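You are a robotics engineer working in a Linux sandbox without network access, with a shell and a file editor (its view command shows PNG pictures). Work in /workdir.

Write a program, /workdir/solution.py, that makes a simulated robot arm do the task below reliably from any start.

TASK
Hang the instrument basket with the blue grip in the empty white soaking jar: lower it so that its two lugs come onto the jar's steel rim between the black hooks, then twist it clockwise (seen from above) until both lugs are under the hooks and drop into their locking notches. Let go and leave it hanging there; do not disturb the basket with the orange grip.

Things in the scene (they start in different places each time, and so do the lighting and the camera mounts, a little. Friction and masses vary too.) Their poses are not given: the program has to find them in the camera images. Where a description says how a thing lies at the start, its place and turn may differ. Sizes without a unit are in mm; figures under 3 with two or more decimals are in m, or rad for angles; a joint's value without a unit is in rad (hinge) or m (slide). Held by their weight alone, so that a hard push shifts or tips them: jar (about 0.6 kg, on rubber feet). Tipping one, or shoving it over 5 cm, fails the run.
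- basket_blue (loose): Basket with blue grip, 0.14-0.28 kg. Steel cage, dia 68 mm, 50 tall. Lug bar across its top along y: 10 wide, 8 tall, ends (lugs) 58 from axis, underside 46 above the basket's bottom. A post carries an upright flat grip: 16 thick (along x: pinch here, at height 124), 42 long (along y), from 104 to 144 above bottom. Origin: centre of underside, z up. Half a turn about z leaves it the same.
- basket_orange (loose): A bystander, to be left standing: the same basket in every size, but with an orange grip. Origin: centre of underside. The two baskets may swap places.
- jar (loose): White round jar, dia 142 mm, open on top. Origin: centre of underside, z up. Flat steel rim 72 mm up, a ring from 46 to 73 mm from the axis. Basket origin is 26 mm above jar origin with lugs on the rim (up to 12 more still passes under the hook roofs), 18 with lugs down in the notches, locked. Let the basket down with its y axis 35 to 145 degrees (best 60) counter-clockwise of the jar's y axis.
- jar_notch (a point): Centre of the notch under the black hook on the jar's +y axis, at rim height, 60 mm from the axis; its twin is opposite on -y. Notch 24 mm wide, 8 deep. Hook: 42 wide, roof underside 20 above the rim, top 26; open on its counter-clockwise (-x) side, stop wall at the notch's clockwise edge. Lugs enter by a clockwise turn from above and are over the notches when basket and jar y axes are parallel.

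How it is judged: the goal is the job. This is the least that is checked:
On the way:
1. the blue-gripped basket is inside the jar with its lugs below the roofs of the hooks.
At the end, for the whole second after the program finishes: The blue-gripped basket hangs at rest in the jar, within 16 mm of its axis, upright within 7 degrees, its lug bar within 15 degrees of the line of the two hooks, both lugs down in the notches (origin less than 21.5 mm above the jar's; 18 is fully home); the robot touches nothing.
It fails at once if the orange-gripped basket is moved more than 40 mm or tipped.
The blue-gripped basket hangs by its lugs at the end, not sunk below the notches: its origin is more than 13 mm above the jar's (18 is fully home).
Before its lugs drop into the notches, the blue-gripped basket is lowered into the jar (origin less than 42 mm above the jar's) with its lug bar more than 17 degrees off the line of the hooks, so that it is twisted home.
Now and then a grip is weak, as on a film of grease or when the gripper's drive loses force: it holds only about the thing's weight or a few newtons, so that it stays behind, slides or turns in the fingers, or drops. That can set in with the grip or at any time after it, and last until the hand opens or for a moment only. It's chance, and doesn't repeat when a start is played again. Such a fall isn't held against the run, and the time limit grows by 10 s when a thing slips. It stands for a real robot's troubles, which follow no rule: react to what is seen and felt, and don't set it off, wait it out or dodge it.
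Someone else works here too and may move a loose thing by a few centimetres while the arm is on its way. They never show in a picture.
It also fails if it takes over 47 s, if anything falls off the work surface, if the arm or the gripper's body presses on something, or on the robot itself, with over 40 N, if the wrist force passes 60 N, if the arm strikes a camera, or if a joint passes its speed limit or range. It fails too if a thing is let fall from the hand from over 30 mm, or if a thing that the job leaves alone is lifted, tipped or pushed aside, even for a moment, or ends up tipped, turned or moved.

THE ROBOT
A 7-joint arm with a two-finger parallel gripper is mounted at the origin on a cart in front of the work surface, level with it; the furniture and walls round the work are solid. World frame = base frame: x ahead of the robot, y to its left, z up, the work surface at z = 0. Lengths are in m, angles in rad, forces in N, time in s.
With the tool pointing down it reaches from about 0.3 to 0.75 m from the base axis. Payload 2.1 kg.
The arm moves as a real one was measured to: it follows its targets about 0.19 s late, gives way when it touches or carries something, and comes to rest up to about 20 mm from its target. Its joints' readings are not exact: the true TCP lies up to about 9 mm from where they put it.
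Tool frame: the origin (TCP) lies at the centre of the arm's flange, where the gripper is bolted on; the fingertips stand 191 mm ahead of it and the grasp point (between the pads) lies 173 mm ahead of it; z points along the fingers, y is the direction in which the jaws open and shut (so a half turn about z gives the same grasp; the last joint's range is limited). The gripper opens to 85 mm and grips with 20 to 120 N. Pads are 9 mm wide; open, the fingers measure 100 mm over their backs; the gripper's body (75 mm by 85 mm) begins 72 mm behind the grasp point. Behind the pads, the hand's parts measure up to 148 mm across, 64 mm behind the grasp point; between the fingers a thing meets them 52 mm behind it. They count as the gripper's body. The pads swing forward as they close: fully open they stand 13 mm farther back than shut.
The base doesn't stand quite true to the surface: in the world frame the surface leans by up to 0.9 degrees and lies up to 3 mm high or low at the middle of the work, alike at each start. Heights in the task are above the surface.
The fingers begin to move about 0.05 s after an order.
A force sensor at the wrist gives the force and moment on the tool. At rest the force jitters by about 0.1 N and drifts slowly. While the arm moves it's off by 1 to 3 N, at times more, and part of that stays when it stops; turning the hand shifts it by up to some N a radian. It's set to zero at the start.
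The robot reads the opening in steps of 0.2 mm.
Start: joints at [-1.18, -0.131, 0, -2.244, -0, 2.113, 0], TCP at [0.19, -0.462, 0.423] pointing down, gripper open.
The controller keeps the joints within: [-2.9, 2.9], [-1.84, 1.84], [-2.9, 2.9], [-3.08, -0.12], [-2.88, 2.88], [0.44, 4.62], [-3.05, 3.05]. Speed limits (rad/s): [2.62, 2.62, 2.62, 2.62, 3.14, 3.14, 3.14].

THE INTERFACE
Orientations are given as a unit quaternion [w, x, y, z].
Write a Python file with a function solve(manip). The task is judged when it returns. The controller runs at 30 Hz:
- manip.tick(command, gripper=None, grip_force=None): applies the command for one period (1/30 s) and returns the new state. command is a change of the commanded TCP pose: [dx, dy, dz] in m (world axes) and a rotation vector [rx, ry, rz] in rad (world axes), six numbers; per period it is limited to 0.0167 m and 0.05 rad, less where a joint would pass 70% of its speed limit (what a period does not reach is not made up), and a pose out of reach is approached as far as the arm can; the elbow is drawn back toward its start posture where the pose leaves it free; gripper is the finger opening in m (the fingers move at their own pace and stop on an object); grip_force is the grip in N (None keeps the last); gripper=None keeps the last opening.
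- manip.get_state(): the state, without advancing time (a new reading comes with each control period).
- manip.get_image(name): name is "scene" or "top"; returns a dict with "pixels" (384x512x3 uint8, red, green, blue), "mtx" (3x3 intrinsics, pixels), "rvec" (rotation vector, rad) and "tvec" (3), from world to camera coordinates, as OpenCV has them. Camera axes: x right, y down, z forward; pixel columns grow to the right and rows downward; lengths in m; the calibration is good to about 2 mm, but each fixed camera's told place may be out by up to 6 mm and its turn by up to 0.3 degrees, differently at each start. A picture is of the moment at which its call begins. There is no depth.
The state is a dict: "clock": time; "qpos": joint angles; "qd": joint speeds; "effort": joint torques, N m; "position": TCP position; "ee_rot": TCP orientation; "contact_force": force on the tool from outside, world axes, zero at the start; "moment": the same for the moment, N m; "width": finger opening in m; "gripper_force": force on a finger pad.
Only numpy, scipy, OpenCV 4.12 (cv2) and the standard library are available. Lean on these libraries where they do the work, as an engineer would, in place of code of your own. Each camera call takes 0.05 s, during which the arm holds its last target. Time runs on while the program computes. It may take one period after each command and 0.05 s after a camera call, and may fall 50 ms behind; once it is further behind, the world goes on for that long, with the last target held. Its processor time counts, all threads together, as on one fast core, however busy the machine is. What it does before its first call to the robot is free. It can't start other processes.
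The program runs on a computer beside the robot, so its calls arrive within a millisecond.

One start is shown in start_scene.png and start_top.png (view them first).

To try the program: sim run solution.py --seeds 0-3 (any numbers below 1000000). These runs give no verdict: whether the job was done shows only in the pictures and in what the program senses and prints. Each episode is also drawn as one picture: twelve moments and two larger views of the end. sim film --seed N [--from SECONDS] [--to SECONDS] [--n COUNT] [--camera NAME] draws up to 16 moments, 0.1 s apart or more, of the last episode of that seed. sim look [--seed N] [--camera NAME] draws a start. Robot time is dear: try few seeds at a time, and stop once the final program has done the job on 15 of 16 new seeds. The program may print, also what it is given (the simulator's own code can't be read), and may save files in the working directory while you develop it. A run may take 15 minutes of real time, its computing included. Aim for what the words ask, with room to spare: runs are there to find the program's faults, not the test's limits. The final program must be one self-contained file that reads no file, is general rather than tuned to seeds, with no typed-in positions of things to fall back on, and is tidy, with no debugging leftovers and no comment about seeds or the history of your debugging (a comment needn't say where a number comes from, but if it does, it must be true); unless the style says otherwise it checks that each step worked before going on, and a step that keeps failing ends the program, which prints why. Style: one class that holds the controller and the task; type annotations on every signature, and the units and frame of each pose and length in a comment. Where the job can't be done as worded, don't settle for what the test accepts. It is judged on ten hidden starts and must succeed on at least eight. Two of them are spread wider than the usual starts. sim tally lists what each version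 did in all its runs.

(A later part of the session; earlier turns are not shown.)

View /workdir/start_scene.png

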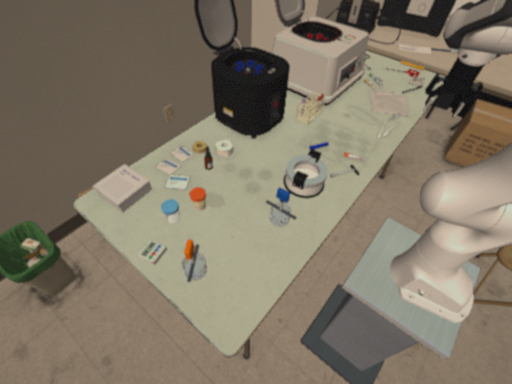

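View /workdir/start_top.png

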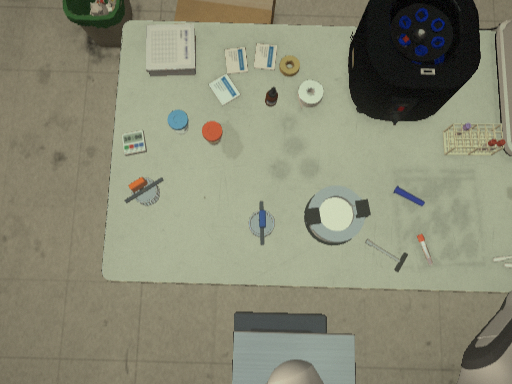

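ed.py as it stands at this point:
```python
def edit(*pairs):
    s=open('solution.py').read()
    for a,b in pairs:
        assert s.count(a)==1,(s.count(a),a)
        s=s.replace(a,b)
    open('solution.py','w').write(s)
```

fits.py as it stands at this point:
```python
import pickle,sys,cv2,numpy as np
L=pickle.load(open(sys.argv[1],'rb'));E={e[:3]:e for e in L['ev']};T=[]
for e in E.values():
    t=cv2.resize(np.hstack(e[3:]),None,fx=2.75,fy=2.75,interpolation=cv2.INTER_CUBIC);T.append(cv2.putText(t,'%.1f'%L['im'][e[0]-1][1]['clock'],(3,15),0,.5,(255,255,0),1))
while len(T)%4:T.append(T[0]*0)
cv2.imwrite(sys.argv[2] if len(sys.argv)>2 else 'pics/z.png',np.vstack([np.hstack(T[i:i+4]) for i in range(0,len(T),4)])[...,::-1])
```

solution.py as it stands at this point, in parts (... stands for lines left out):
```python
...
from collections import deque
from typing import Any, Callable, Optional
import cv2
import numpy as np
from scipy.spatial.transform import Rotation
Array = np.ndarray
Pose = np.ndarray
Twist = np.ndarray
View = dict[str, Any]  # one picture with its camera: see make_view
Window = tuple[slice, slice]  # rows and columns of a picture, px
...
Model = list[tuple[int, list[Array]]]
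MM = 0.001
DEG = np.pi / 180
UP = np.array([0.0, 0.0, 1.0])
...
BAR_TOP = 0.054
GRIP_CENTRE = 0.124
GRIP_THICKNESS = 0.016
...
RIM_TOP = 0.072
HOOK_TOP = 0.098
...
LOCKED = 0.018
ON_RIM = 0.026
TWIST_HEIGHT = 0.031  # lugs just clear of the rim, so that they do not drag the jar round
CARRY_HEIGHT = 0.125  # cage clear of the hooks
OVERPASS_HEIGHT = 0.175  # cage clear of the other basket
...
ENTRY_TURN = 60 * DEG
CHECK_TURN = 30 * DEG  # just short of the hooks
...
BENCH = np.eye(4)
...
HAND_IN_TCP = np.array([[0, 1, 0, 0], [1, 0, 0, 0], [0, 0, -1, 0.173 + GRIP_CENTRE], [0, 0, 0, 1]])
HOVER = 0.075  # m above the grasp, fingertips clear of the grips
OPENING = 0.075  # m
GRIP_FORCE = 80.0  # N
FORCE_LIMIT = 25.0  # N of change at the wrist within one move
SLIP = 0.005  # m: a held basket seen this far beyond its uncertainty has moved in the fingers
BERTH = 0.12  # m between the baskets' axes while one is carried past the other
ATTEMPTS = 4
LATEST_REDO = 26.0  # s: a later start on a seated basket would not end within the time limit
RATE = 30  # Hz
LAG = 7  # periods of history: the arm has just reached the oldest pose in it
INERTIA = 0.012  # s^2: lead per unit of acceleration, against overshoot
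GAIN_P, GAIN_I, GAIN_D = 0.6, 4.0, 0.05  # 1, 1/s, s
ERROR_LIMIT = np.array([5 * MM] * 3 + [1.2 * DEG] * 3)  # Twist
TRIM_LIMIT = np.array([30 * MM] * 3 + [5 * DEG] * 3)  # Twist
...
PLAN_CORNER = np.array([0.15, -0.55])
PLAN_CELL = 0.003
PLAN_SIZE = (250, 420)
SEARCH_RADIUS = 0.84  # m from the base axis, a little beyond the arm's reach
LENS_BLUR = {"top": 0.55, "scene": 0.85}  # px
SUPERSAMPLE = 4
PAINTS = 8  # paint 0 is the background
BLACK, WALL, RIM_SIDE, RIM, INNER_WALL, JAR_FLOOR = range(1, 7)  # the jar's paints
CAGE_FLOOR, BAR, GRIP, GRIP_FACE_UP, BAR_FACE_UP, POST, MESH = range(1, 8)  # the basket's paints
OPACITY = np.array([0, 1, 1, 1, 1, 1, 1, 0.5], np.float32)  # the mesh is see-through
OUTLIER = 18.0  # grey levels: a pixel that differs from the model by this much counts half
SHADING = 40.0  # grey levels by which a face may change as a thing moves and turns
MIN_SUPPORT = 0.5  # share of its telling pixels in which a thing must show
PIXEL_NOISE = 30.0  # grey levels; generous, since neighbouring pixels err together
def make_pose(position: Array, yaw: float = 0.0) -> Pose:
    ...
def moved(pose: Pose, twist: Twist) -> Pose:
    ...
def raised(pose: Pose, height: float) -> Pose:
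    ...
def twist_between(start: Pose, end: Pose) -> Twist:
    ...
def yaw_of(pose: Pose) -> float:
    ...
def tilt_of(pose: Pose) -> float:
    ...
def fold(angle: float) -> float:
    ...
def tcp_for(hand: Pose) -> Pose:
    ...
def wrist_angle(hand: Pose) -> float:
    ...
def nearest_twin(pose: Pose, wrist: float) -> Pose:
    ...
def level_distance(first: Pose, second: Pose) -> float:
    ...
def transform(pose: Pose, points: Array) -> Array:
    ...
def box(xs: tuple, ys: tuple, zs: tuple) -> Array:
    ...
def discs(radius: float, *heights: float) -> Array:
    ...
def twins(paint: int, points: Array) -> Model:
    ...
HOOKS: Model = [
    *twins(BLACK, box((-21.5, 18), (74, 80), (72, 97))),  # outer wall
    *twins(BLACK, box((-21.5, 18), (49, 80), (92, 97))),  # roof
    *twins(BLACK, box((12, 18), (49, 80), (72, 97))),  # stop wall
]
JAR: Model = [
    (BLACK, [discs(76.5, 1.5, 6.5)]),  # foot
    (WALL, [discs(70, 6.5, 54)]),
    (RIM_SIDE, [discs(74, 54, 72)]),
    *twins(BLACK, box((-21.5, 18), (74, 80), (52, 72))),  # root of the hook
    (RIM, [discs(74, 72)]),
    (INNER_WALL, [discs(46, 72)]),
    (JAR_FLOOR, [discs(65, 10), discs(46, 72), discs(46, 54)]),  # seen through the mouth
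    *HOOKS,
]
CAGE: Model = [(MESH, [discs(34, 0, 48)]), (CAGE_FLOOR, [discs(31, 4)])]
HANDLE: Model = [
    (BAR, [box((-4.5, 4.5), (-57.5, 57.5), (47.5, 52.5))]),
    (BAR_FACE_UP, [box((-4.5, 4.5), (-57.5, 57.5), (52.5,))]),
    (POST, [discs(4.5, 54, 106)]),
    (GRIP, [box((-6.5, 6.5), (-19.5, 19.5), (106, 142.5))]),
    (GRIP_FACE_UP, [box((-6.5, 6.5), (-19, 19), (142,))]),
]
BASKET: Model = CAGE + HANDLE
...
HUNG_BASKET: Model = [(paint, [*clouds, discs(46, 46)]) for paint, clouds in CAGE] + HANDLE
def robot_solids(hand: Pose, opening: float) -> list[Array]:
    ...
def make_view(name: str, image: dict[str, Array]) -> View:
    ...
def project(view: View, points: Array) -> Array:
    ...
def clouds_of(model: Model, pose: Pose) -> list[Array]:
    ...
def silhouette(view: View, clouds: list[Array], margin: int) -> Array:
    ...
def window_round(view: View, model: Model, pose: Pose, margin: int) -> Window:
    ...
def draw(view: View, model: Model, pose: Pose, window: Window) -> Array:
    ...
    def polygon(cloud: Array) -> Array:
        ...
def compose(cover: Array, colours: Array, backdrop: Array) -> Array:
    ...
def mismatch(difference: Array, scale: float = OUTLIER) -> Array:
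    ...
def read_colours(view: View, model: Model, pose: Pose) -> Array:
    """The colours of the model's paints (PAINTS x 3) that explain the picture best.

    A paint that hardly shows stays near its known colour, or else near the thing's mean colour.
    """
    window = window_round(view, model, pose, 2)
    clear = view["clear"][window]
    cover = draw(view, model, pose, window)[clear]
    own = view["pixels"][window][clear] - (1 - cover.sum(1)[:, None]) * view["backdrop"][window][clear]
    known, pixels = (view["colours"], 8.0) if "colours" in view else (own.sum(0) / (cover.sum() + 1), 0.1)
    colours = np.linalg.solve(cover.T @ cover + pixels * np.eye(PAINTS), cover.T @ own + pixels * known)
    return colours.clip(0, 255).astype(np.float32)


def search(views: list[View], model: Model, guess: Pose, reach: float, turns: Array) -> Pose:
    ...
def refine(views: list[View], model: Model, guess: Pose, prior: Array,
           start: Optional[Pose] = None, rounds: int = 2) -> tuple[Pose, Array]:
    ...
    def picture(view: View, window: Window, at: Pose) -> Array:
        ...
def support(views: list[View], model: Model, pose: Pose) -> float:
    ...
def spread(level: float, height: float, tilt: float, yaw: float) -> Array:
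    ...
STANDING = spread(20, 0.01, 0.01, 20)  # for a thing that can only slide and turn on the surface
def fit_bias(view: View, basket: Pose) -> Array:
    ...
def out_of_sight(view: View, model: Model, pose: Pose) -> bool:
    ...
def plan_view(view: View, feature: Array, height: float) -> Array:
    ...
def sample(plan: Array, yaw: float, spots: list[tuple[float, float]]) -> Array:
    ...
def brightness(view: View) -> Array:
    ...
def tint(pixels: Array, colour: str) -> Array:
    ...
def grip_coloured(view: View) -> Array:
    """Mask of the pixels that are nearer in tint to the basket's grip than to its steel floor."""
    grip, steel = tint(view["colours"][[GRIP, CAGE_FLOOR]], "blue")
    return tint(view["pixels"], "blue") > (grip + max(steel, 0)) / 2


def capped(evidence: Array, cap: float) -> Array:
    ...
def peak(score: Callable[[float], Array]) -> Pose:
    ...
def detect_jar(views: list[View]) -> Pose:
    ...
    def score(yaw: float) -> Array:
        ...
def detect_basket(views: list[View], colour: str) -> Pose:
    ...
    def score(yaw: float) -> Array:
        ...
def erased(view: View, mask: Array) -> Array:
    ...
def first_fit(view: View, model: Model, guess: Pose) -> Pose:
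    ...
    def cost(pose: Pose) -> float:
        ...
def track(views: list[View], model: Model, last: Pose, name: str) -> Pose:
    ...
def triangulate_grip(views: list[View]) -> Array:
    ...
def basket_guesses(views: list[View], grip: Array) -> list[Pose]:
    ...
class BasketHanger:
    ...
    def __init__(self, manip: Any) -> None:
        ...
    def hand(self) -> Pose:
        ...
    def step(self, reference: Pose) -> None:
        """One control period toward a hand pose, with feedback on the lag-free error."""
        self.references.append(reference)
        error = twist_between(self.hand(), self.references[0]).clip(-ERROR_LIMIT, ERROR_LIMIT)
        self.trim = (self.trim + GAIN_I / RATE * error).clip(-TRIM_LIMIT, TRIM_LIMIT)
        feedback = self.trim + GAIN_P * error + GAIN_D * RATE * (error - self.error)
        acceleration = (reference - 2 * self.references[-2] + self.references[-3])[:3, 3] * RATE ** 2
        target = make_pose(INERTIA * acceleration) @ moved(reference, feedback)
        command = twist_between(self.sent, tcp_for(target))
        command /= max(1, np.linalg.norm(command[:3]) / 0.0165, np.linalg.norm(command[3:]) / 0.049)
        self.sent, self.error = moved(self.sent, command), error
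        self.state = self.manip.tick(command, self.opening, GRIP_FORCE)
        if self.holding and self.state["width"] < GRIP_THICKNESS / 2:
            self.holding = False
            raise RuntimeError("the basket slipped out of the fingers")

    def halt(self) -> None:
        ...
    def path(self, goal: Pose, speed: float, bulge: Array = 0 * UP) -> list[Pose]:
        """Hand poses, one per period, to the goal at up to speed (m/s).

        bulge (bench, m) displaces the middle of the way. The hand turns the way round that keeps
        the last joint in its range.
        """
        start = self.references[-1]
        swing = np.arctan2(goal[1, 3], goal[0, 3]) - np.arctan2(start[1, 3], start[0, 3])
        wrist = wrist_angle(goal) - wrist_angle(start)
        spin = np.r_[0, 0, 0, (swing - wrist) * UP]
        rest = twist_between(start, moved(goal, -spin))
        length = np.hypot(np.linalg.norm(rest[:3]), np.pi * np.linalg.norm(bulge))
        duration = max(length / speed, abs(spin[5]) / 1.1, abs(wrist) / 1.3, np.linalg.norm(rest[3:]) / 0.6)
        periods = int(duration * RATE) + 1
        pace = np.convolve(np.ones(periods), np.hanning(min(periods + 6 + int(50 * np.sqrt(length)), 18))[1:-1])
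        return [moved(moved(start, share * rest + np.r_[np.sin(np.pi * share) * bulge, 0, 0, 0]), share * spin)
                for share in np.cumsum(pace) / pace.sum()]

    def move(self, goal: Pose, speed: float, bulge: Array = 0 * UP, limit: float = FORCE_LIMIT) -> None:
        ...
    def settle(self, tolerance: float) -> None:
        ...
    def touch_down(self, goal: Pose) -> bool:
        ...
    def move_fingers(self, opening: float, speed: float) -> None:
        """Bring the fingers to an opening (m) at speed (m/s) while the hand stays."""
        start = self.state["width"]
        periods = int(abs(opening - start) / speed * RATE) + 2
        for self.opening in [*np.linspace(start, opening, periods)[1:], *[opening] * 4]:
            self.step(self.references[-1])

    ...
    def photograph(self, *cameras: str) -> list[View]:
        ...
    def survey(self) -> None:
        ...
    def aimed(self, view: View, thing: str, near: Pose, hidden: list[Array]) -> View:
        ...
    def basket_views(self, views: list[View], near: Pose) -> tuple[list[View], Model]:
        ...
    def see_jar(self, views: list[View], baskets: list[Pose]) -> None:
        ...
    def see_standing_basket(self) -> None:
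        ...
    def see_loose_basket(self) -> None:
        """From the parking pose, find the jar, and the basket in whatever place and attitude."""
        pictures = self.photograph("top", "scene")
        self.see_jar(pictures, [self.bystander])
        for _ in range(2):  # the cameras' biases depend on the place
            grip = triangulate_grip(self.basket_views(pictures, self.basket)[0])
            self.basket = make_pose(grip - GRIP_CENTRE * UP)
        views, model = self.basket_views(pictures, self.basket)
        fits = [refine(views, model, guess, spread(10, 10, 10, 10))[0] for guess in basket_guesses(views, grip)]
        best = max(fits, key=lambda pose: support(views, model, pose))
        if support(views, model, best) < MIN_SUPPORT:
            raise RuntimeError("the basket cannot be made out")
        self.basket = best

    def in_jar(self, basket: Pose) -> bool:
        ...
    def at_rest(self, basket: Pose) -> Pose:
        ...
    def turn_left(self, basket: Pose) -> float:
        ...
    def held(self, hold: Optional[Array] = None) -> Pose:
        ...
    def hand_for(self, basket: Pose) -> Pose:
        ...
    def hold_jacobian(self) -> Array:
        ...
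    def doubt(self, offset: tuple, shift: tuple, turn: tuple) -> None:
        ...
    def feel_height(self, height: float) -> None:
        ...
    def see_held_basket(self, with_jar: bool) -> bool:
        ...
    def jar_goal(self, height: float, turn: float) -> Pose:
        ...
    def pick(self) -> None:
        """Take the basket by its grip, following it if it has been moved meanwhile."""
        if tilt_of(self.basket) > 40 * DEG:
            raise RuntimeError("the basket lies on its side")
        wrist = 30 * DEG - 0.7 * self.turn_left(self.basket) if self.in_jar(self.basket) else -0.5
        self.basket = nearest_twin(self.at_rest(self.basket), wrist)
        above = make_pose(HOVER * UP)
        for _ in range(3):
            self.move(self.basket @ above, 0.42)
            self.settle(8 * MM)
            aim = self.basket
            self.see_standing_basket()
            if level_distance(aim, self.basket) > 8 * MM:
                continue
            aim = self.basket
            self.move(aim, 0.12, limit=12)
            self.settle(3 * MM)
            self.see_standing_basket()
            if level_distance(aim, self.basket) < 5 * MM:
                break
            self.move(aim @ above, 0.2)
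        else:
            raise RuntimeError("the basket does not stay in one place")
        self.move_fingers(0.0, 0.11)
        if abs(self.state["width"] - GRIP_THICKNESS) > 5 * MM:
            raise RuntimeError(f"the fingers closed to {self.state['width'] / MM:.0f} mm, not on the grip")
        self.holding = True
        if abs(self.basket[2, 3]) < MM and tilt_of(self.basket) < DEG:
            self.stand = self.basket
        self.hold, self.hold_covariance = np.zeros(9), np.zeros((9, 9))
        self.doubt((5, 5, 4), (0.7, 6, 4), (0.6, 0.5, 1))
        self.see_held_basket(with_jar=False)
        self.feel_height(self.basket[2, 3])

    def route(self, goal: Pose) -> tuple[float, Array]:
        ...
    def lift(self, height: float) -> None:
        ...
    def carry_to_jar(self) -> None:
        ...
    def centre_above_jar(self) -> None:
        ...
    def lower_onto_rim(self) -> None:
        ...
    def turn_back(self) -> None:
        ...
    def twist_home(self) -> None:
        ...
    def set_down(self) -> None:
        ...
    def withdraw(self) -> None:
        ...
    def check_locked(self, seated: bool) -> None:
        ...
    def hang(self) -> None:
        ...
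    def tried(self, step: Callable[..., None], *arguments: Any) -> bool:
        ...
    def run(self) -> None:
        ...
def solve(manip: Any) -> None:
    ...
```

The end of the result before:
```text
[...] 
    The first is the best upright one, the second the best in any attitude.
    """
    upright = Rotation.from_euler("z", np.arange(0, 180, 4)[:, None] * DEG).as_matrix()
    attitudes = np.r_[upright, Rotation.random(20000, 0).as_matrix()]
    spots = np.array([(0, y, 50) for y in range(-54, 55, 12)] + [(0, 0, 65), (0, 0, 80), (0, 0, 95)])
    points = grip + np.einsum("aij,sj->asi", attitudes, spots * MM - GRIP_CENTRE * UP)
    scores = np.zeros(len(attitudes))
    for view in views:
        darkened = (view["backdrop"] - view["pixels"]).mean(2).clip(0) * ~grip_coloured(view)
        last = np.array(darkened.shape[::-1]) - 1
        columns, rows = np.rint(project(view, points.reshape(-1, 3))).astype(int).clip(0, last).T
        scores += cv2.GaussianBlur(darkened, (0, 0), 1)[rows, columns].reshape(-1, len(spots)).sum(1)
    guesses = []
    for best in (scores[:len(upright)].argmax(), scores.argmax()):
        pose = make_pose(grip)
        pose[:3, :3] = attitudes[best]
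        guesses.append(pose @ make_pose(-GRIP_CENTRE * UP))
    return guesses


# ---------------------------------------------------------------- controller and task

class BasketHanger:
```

```bash
cd /workdir; export OMP_NUM_THREADS=1; python3 - <<'E'
from ed import edit
edit(('> (grip + max(steel, 0)) / 2','> (np.clip(grip, 0.25, 0.6) + max(steel, 0)) / 2'),
('''        pace = np.convolve(np.ones(periods), np.hanning(min(periods + 6 + int(50 * np.sqrt(length)), 18))[1:-1])
        return [moved(moved(start, share * rest + np.r_[np.sin(np.pi * share) * bulge, 0, 0, 0]), share * spin)
''','''        ramp = min(periods + 6 + int(50 * np.sqrt(length)), 18)  # periods to get up to speed
        pace = np.convolve(np.ones(periods), np.hanning(ramp)[1:-1])
        detour = np.r_[bulge, 0, 0, 0]
        return [moved(moved(start, share * rest + np.sin(np.pi * share) * detour), share * spin)
'''),
('''        fits = [refine(views, model, guess, spread(10, 10, 10, 10))[0] for guess in basket_guesses(views, grip)]''','''        fits = [refine(views, model, guess, spread(10, 10, 10, 10))[0]
                for guess in basket_guesses(views, grip)]'''),
('''        for self.opening in [*np.linspace(start, opening, periods)[1:], *[opening] * 4]:
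''','''        for width in [*np.linspace(start, opening, periods)[1:], *[opening] * 4]:
            self.opening = width
'''),
('with feedback on the lag-free error','with feedback that allows for the arm\'s lag'),
('known, pixels = (view["colours"], 8.0)','known, trust = (view["colours"], 8.0)'),
('+ pixels * np.eye(PAINTS), cover.T @ own + pixels * known)','+ trust * np.eye(PAINTS), cover.T @ own + trust * known)'),
('''        wrist = 30 * DEG - 0.7''','''        # Of the two grasps, take the one that leaves the last joint room for the turns to come.
        wrist = 30 * DEG - 0.7'''))
s=open('solution.py').read().replace('turn_left','turn_to_go');open('solution.py','w').write(s)
E
python3 t8.py solution; sim run solution.py --seeds 100-107
```

```text
touch, midtwist xy, end err xy, stereo z, slips
 mean [-0.5 -2.3 -0.5  0.3 -0.6 -0.8  0.0] 
 rms  [ 1.7  2.7  1.0  2.0  2.0  2.0  0.0] 
 max  [ 3.8  4.7  2.2  3.3  4.4  4.2  0.0]
seed 100: ran (25.55 s, 0.78 s of it while the program computed)
  peaks (forces smoothed over 0.04 s; joint_speed as a share of its limit): {'wrist_N': 6.03, 'joint_speed': 0.37}
  printed:
    The basket is locked: 17.2 mm above the jar's origin, 3.8 mm off its axis, tilted 0.2 deg, lugs 4.6 mm from the notches' middle.
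seed 101: ran (24.68 s, 0.82 s of it while the program computed)
  peaks (forces smoothed over 0.04 s; joint_speed as a share of its limit): {'wrist_N': 8.35, 'joint_speed': 0.55}
  printed:
    The basket is locked: 18.2 mm above the jar's origin, 2.5 mm off its axis, tilted 0.5 deg, lugs 1.7 mm from the notches' middle.
seed 102: ran (26.63 s, 0.92 s of it while the program computed)
  peaks (forces smoothed over 0.04 s; joint_speed as a share of its limit): {'wrist_N': 6.93, 'joint_speed': 0.48}; upsets: ['basket_blue was moved 26 mm at 2.8 s']
  printed:
    The basket is locked: 14.8 mm above the jar's origin, 4.9 mm off its axis, tilted 0.3 deg, lugs 4.0 mm from the notches' middle.
seed 103: ran (26.35 s, 0.9 s of it while the program computed)
  peaks (forces smoothed over 0.04 s; joint_speed as a share of its limit): {'wrist_N': 10.08, 'joint_speed': 0.41}; upsets: ['basket_blue was moved 18 mm at 3.2 s']
  printed:
    The basket is locked: 16.8 mm above the jar's origin, 1.5 mm off its axis, tilted 0.4 deg, lugs 0.8 mm from the notches' middle.
seed 104: ran (23.16 s, 0.66 s of it while the program computed)
  peaks (forces smoothed over 0.04 s; joint_speed as a share of its limit): {'wrist_N': 7.97, 'joint_speed': 0.46}
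  printed:
    The basket is locked: 15.5 mm above the jar's origin, 6.5 mm off its axis, tilted 0.1 deg, lugs 5.5 mm from the notches' middle.
seed 105: ran (27.07 s, 0.92 s of it while the program computed)
  peaks (forces smoothed over 0.04 s; joint_speed as a share of its limit): {'wrist_N': 12.23, 'joint_speed': 0.5}; upsets: ['basket_blue was moved 29 mm at 3.1 s']
  printed:
    The basket is locked: 19.1 mm above the jar's origin, 0.9 mm off its axis, tilted 0.5 deg, lugs 0.8 mm from the notches' middle.
seed 106: ran (23.17 s, 0.79 s of it while the program computed)
  peaks (forces smoothed over 0.04 s; joint_speed as a share of its limit): {'wrist_N': 9.89, 'joint_speed': 0.4}
  printed:
    The basket is locked: 17.7 mm above the jar's origin, 4.6 mm off its axis, tilted 0.8 deg, lugs 3.2 mm from the notches' middle.
seed 107: ran (27.99 s, 0.79 s of it while the program computed)
  peaks (forces smoothed over 0.04 s; joint_speed as a share of its limit): {'wrist_N': 9.36, 'joint_speed': 0.52}
  printed:
    The basket is locked: 18.1 mm above the jar's origin, 3.9 mm off its axis, tilted 0.3 deg, lugs 0.9 mm from the notches' middle.
seed 100 drawn, picture: /workdir/pics/film_41_100.png
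seed 101 drawn, picture: /workdir/pics/film_41_101.png
seed 102 drawn, picture: /workdir/pics/film_41_102.png
seed 103 drawn, picture: /workdir/pics/film_41_103.png
seed 104 drawn, picture: /workdir/pics/film_41_104.png
seed 105 drawn, picture: /workdir/pics/film_41_105.png
seed 106 drawn, picture: /workdir/pics/film_41_106.png
seed 107 drawn, picture: /workdir/pics/film_41_107.png
8 run
```

```bash
cd /workdir; sim run solution.py --seeds 108-115 | grep -v drawn; python3 - <<'E'
import cv2,glob,numpy as np
T=[]
for s in range(100,116):
    im=cv2.imread(sorted(glob.glob('pics/film_*_%d.png'%s))[-1])[675:,:600][90:350,120:520].copy();T.append(cv2.putText(im,str(s),(5,250),0,.6,(0,0,255),2))
cv2.imwrite('pics/z.png',cv2.resize(np.vstack([np.hstack(T[i:i+4]) for i in range(0,16,4)]),None,fx=1.2,fy=1.2,interpolation=cv2.INTER_CUBIC))
E
sim tally
```

View /workdir/pics/z.png

```text
seed 108: ran (26.45 s, 0.93 s of it while the program computed)
  peaks (forces smoothed over 0.04 s; joint_speed as a share of its limit): {'wrist_N': 9.79, 'joint_speed': 0.47}; upsets: ['basket_blue was moved 27 mm at 2.6 s']
  printed:
    The basket is locked: 17.1 mm above the jar's origin, 4.8 mm off its axis, tilted 0.3 deg, lugs 3.5 mm from the notches' middle.
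seed 109: ran (27.38 s, 0.85 s of it while the program computed)
  peaks (forces smoothed over 0.04 s; joint_speed as a share of its limit): {'wrist_N': 7.62, 'joint_speed': 0.35}
  printed:
    The basket is locked: 17.1 mm above the jar's origin, 1.7 mm off its axis, tilted 0.1 deg, lugs 1.7 mm from the notches' middle.
seed 110: ran (23.0 s, 0.83 s of it while the program computed)
  peaks (forces smoothed over 0.04 s; joint_speed as a share of its limit): {'wrist_N': 9.27, 'joint_speed': 0.34}
  printed:
    The basket is locked: 15.6 mm above the jar's origin, 4.4 mm off its axis, tilted 0.3 deg, lugs 2.7 mm from the notches' middle.
seed 111: ran (22.77 s, 0.88 s of it while the program computed)
  peaks (forces smoothed over 0.04 s; joint_speed as a share of its limit): {'wrist_N': 8.5, 'joint_speed': 0.34}
  printed:
    The basket is locked: 17.3 mm above the jar's origin, 4.9 mm off its axis, tilted 0.6 deg, lugs 3.7 mm from the notches' middle.
seed 112: ran (23.48 s, 0.82 s of it while the program computed)
  peaks (forces smoothed over 0.04 s; joint_speed as a share of its limit): {'wrist_N': 6.79, 'joint_speed': 0.42}
  printed:
    The basket is locked: 16.5 mm above the jar's origin, 5.1 mm off its axis, tilted 0.6 deg, lugs 4.7 mm from the notches' middle.
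seed 113: ran (27.23 s, 0.8 s of it while the program computed)
  peaks (forces smoothed over 0.04 s; joint_speed as a share of its limit): {'wrist_N': 9.15, 'joint_speed': 0.46}
  printed:
    The basket is locked: 18.0 mm above the jar's origin, 2.3 mm off its axis, tilted 0.5 deg, lugs 1.4 mm from the notches' middle.
seed 114: ran (24.34 s, 0.78 s of it while the program computed)
  peaks (forces smoothed over 0.04 s; joint_speed as a share of its limit): {'wrist_N': 9.02, 'joint_speed': 0.33}
  printed:
    The basket is locked: 19.0 mm above the jar's origin, 1.3 mm off its axis, tilted 0.2 deg, lugs 1.2 mm from the notches' middle.
seed 115: ran (25.08 s, 0.6 s of it while the program computed)
  peaks (forces smoothed over 0.04 s; joint_speed as a share of its limit): {'wrist_N': 5.86, 'joint_speed': 0.33}
  printed:
    The basket is locked: 18.7 mm above the jar's origin, 1.7 mm off its axis, tilted 0.4 deg, lugs 1.9 mm from the notches' middle.
8 run
version 1, grab.py: 12 runs, on seeds 0-11; peak wrist force 0 N, highest fall 0 mm, largest shift of a thing to be left alone 0 mm
version 2, dbg.py: 2 runs, on seeds 0,6; peak wrist force 23 N, highest fall 0 mm, largest shift of a thing to be left alone 0 mm
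version 3, dbg.py: 2 runs, on seeds 0,6; peak wrist force 6 N, highest fall 0 mm, largest shift of a thing to be left alone 0 mm
version 4, dbg.py: 4 runs, on seeds 1-4; peak wrist force 23 N, highest fall 0 mm, largest shift of a thing to be left alone 0 mm
version 5, dbg.py: 8 runs, on seeds 12-19; peak wrist force 10 N, highest fall 0 mm, largest shift of a thing to be left alone 0 mm
version 6, flt.py: 1 runs, on seeds 20; peak wrist force 7 N, highest fall 13 mm, largest shift of a thing to be left alone 0 mm
version 7, flt.py: 1 runs, on seeds 21; peak wrist force 7 N, highest fall 51 mm, largest shift of a thing to be left alone 0 mm
version 8, flt.py: 1 runs, on seeds 22; peak wrist force 10 N, highest fall 0 mm, largest shift of a thing to be left alone 0 mm
version 9, flt.py: 2 runs, on seeds 12-13; peak wrist force 11 N, highest fall 105 mm, largest shift of a thing to be left alone 266 mm
version 10, solution.py as it stands: 16 runs, on seeds 100-115; peak wrist force 12 N, highest fall 0 mm, largest shift of a thing to be left alone 0 mm
```

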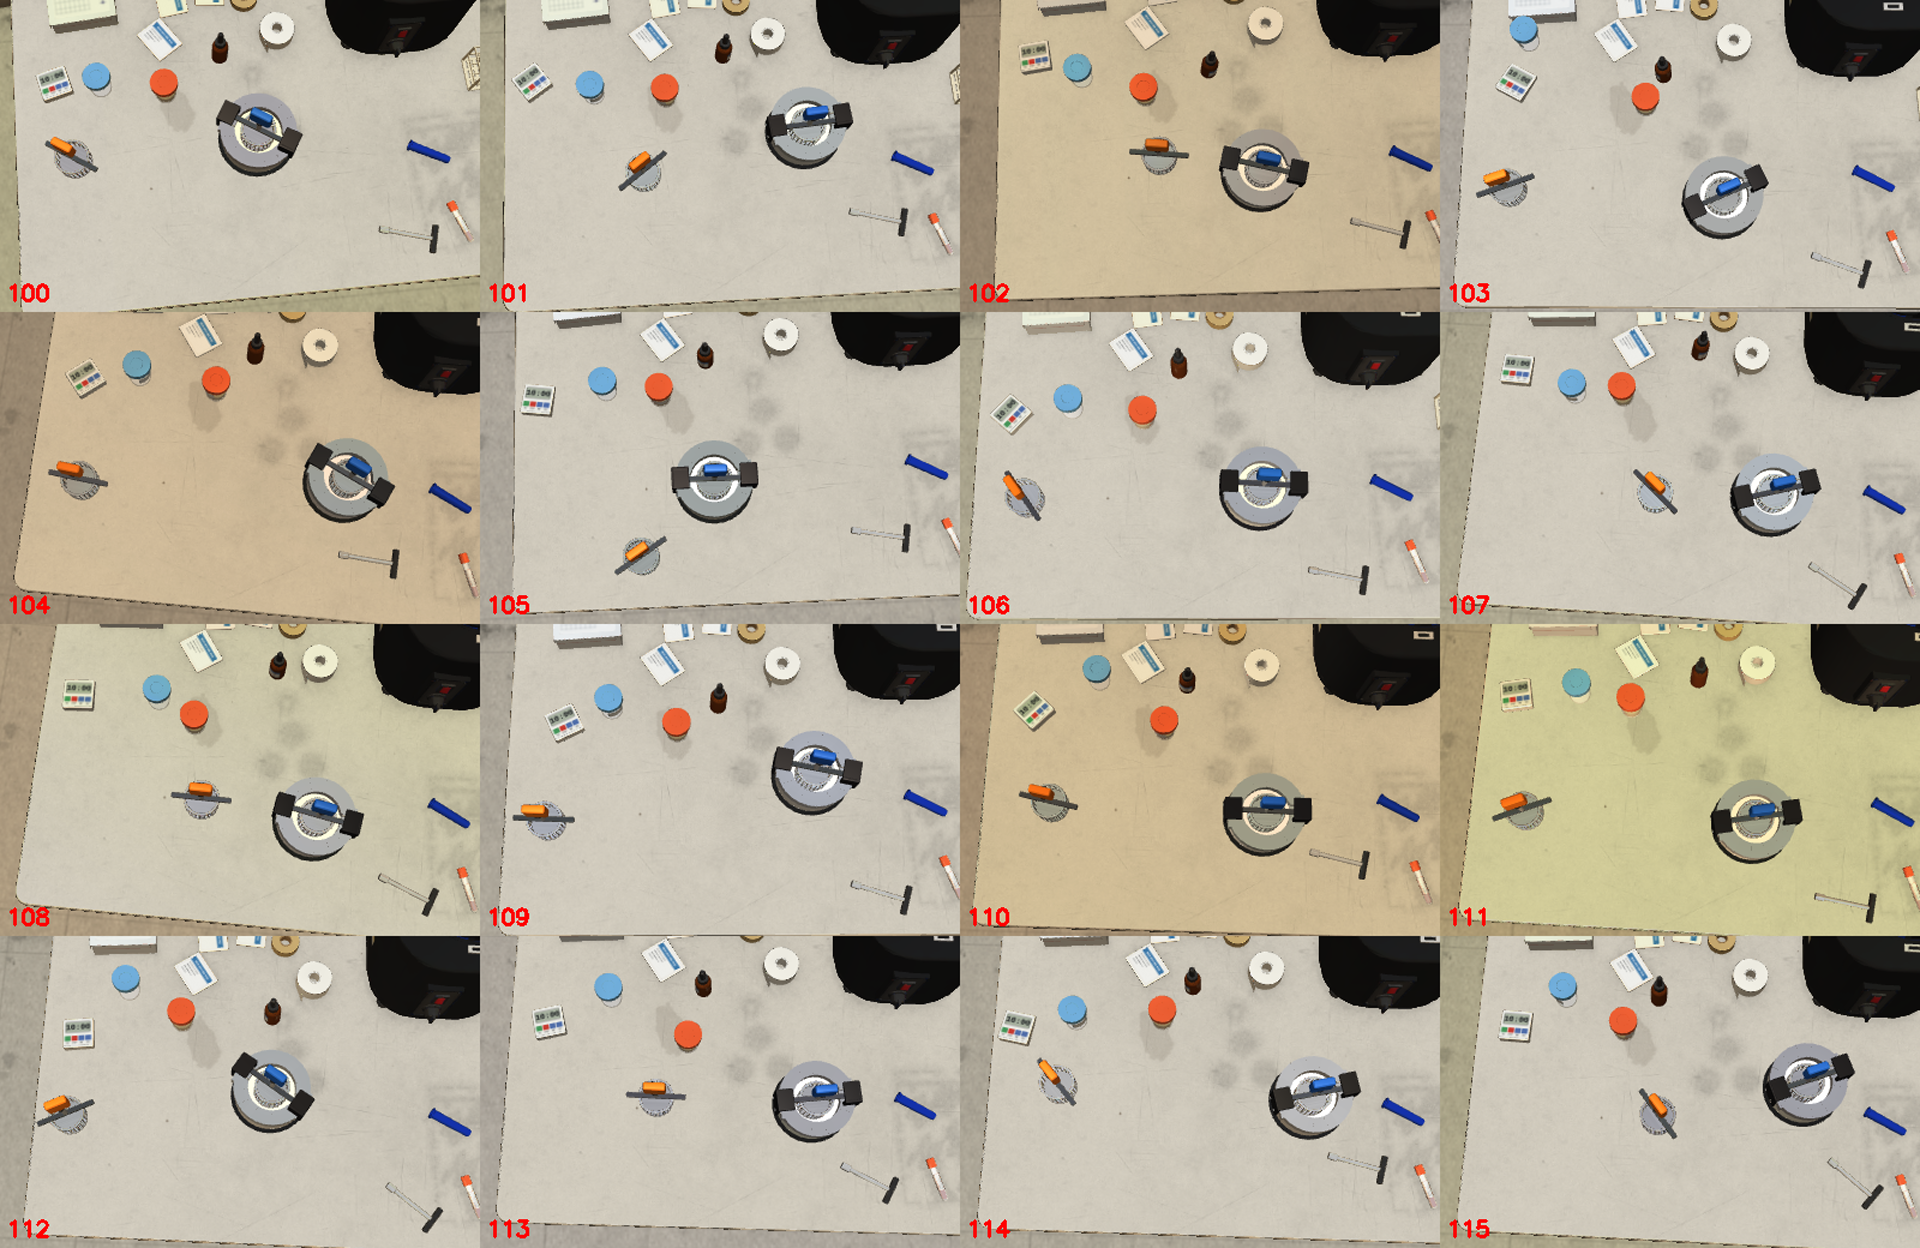

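View /workdir/pics/film_33_13.png

```bash
cd /workdir; mkdir -p dev; for f in *.py *.sh; do [ "$f" = solution.py ] || mv "$f" dev/; done; grep -nE "^(import|from|class) |open\(|seed|pickle" solution.py; python3 - <<'E'
import ast
t=ast.parse(open('solution.py').read())
print('unannotated:',[n.name for n in ast.walk(t) if isinstance(n,ast.FunctionDef) and (n.returns is None or any(a.annotation is None and a.arg!='self' for a in n.args.args))])
E
sim tally | tail -1
```

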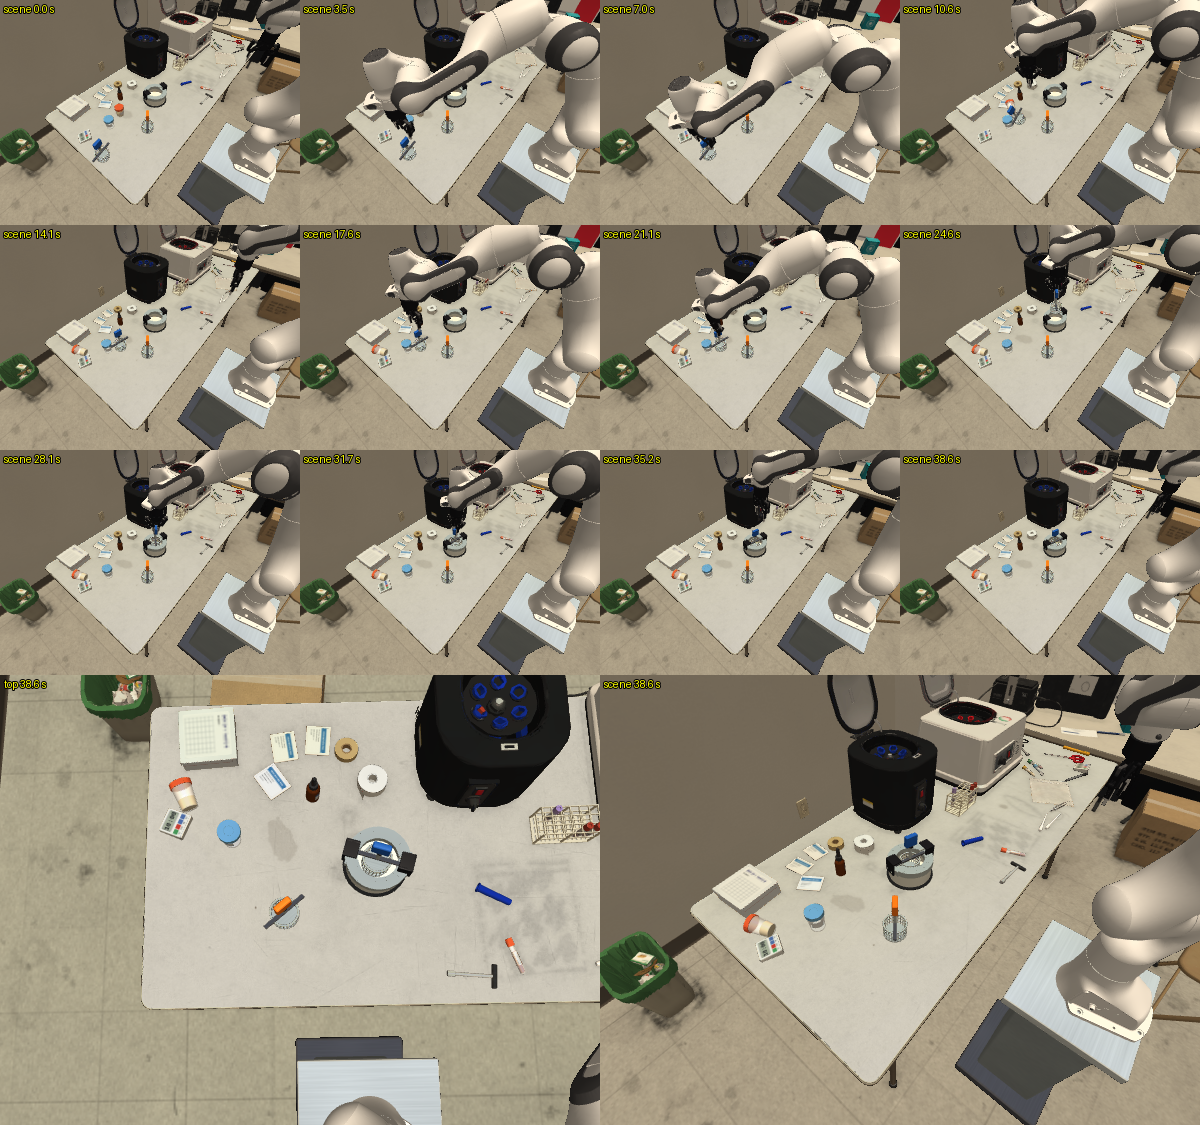

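```text
12:from collections import deque
13:from typing import Any, Callable, Optional
15:import cv2
16:import numpy as np
17:from scipy.spatial.transform import Rotation
555:class BasketHanger:
unannotated: []
version 10, solution.py as it stands: 16 runs, on seeds 100-115; peak wrist force 12 N, highest fall 0 mm, largest shift of a thing to be left alone 0 mm
```

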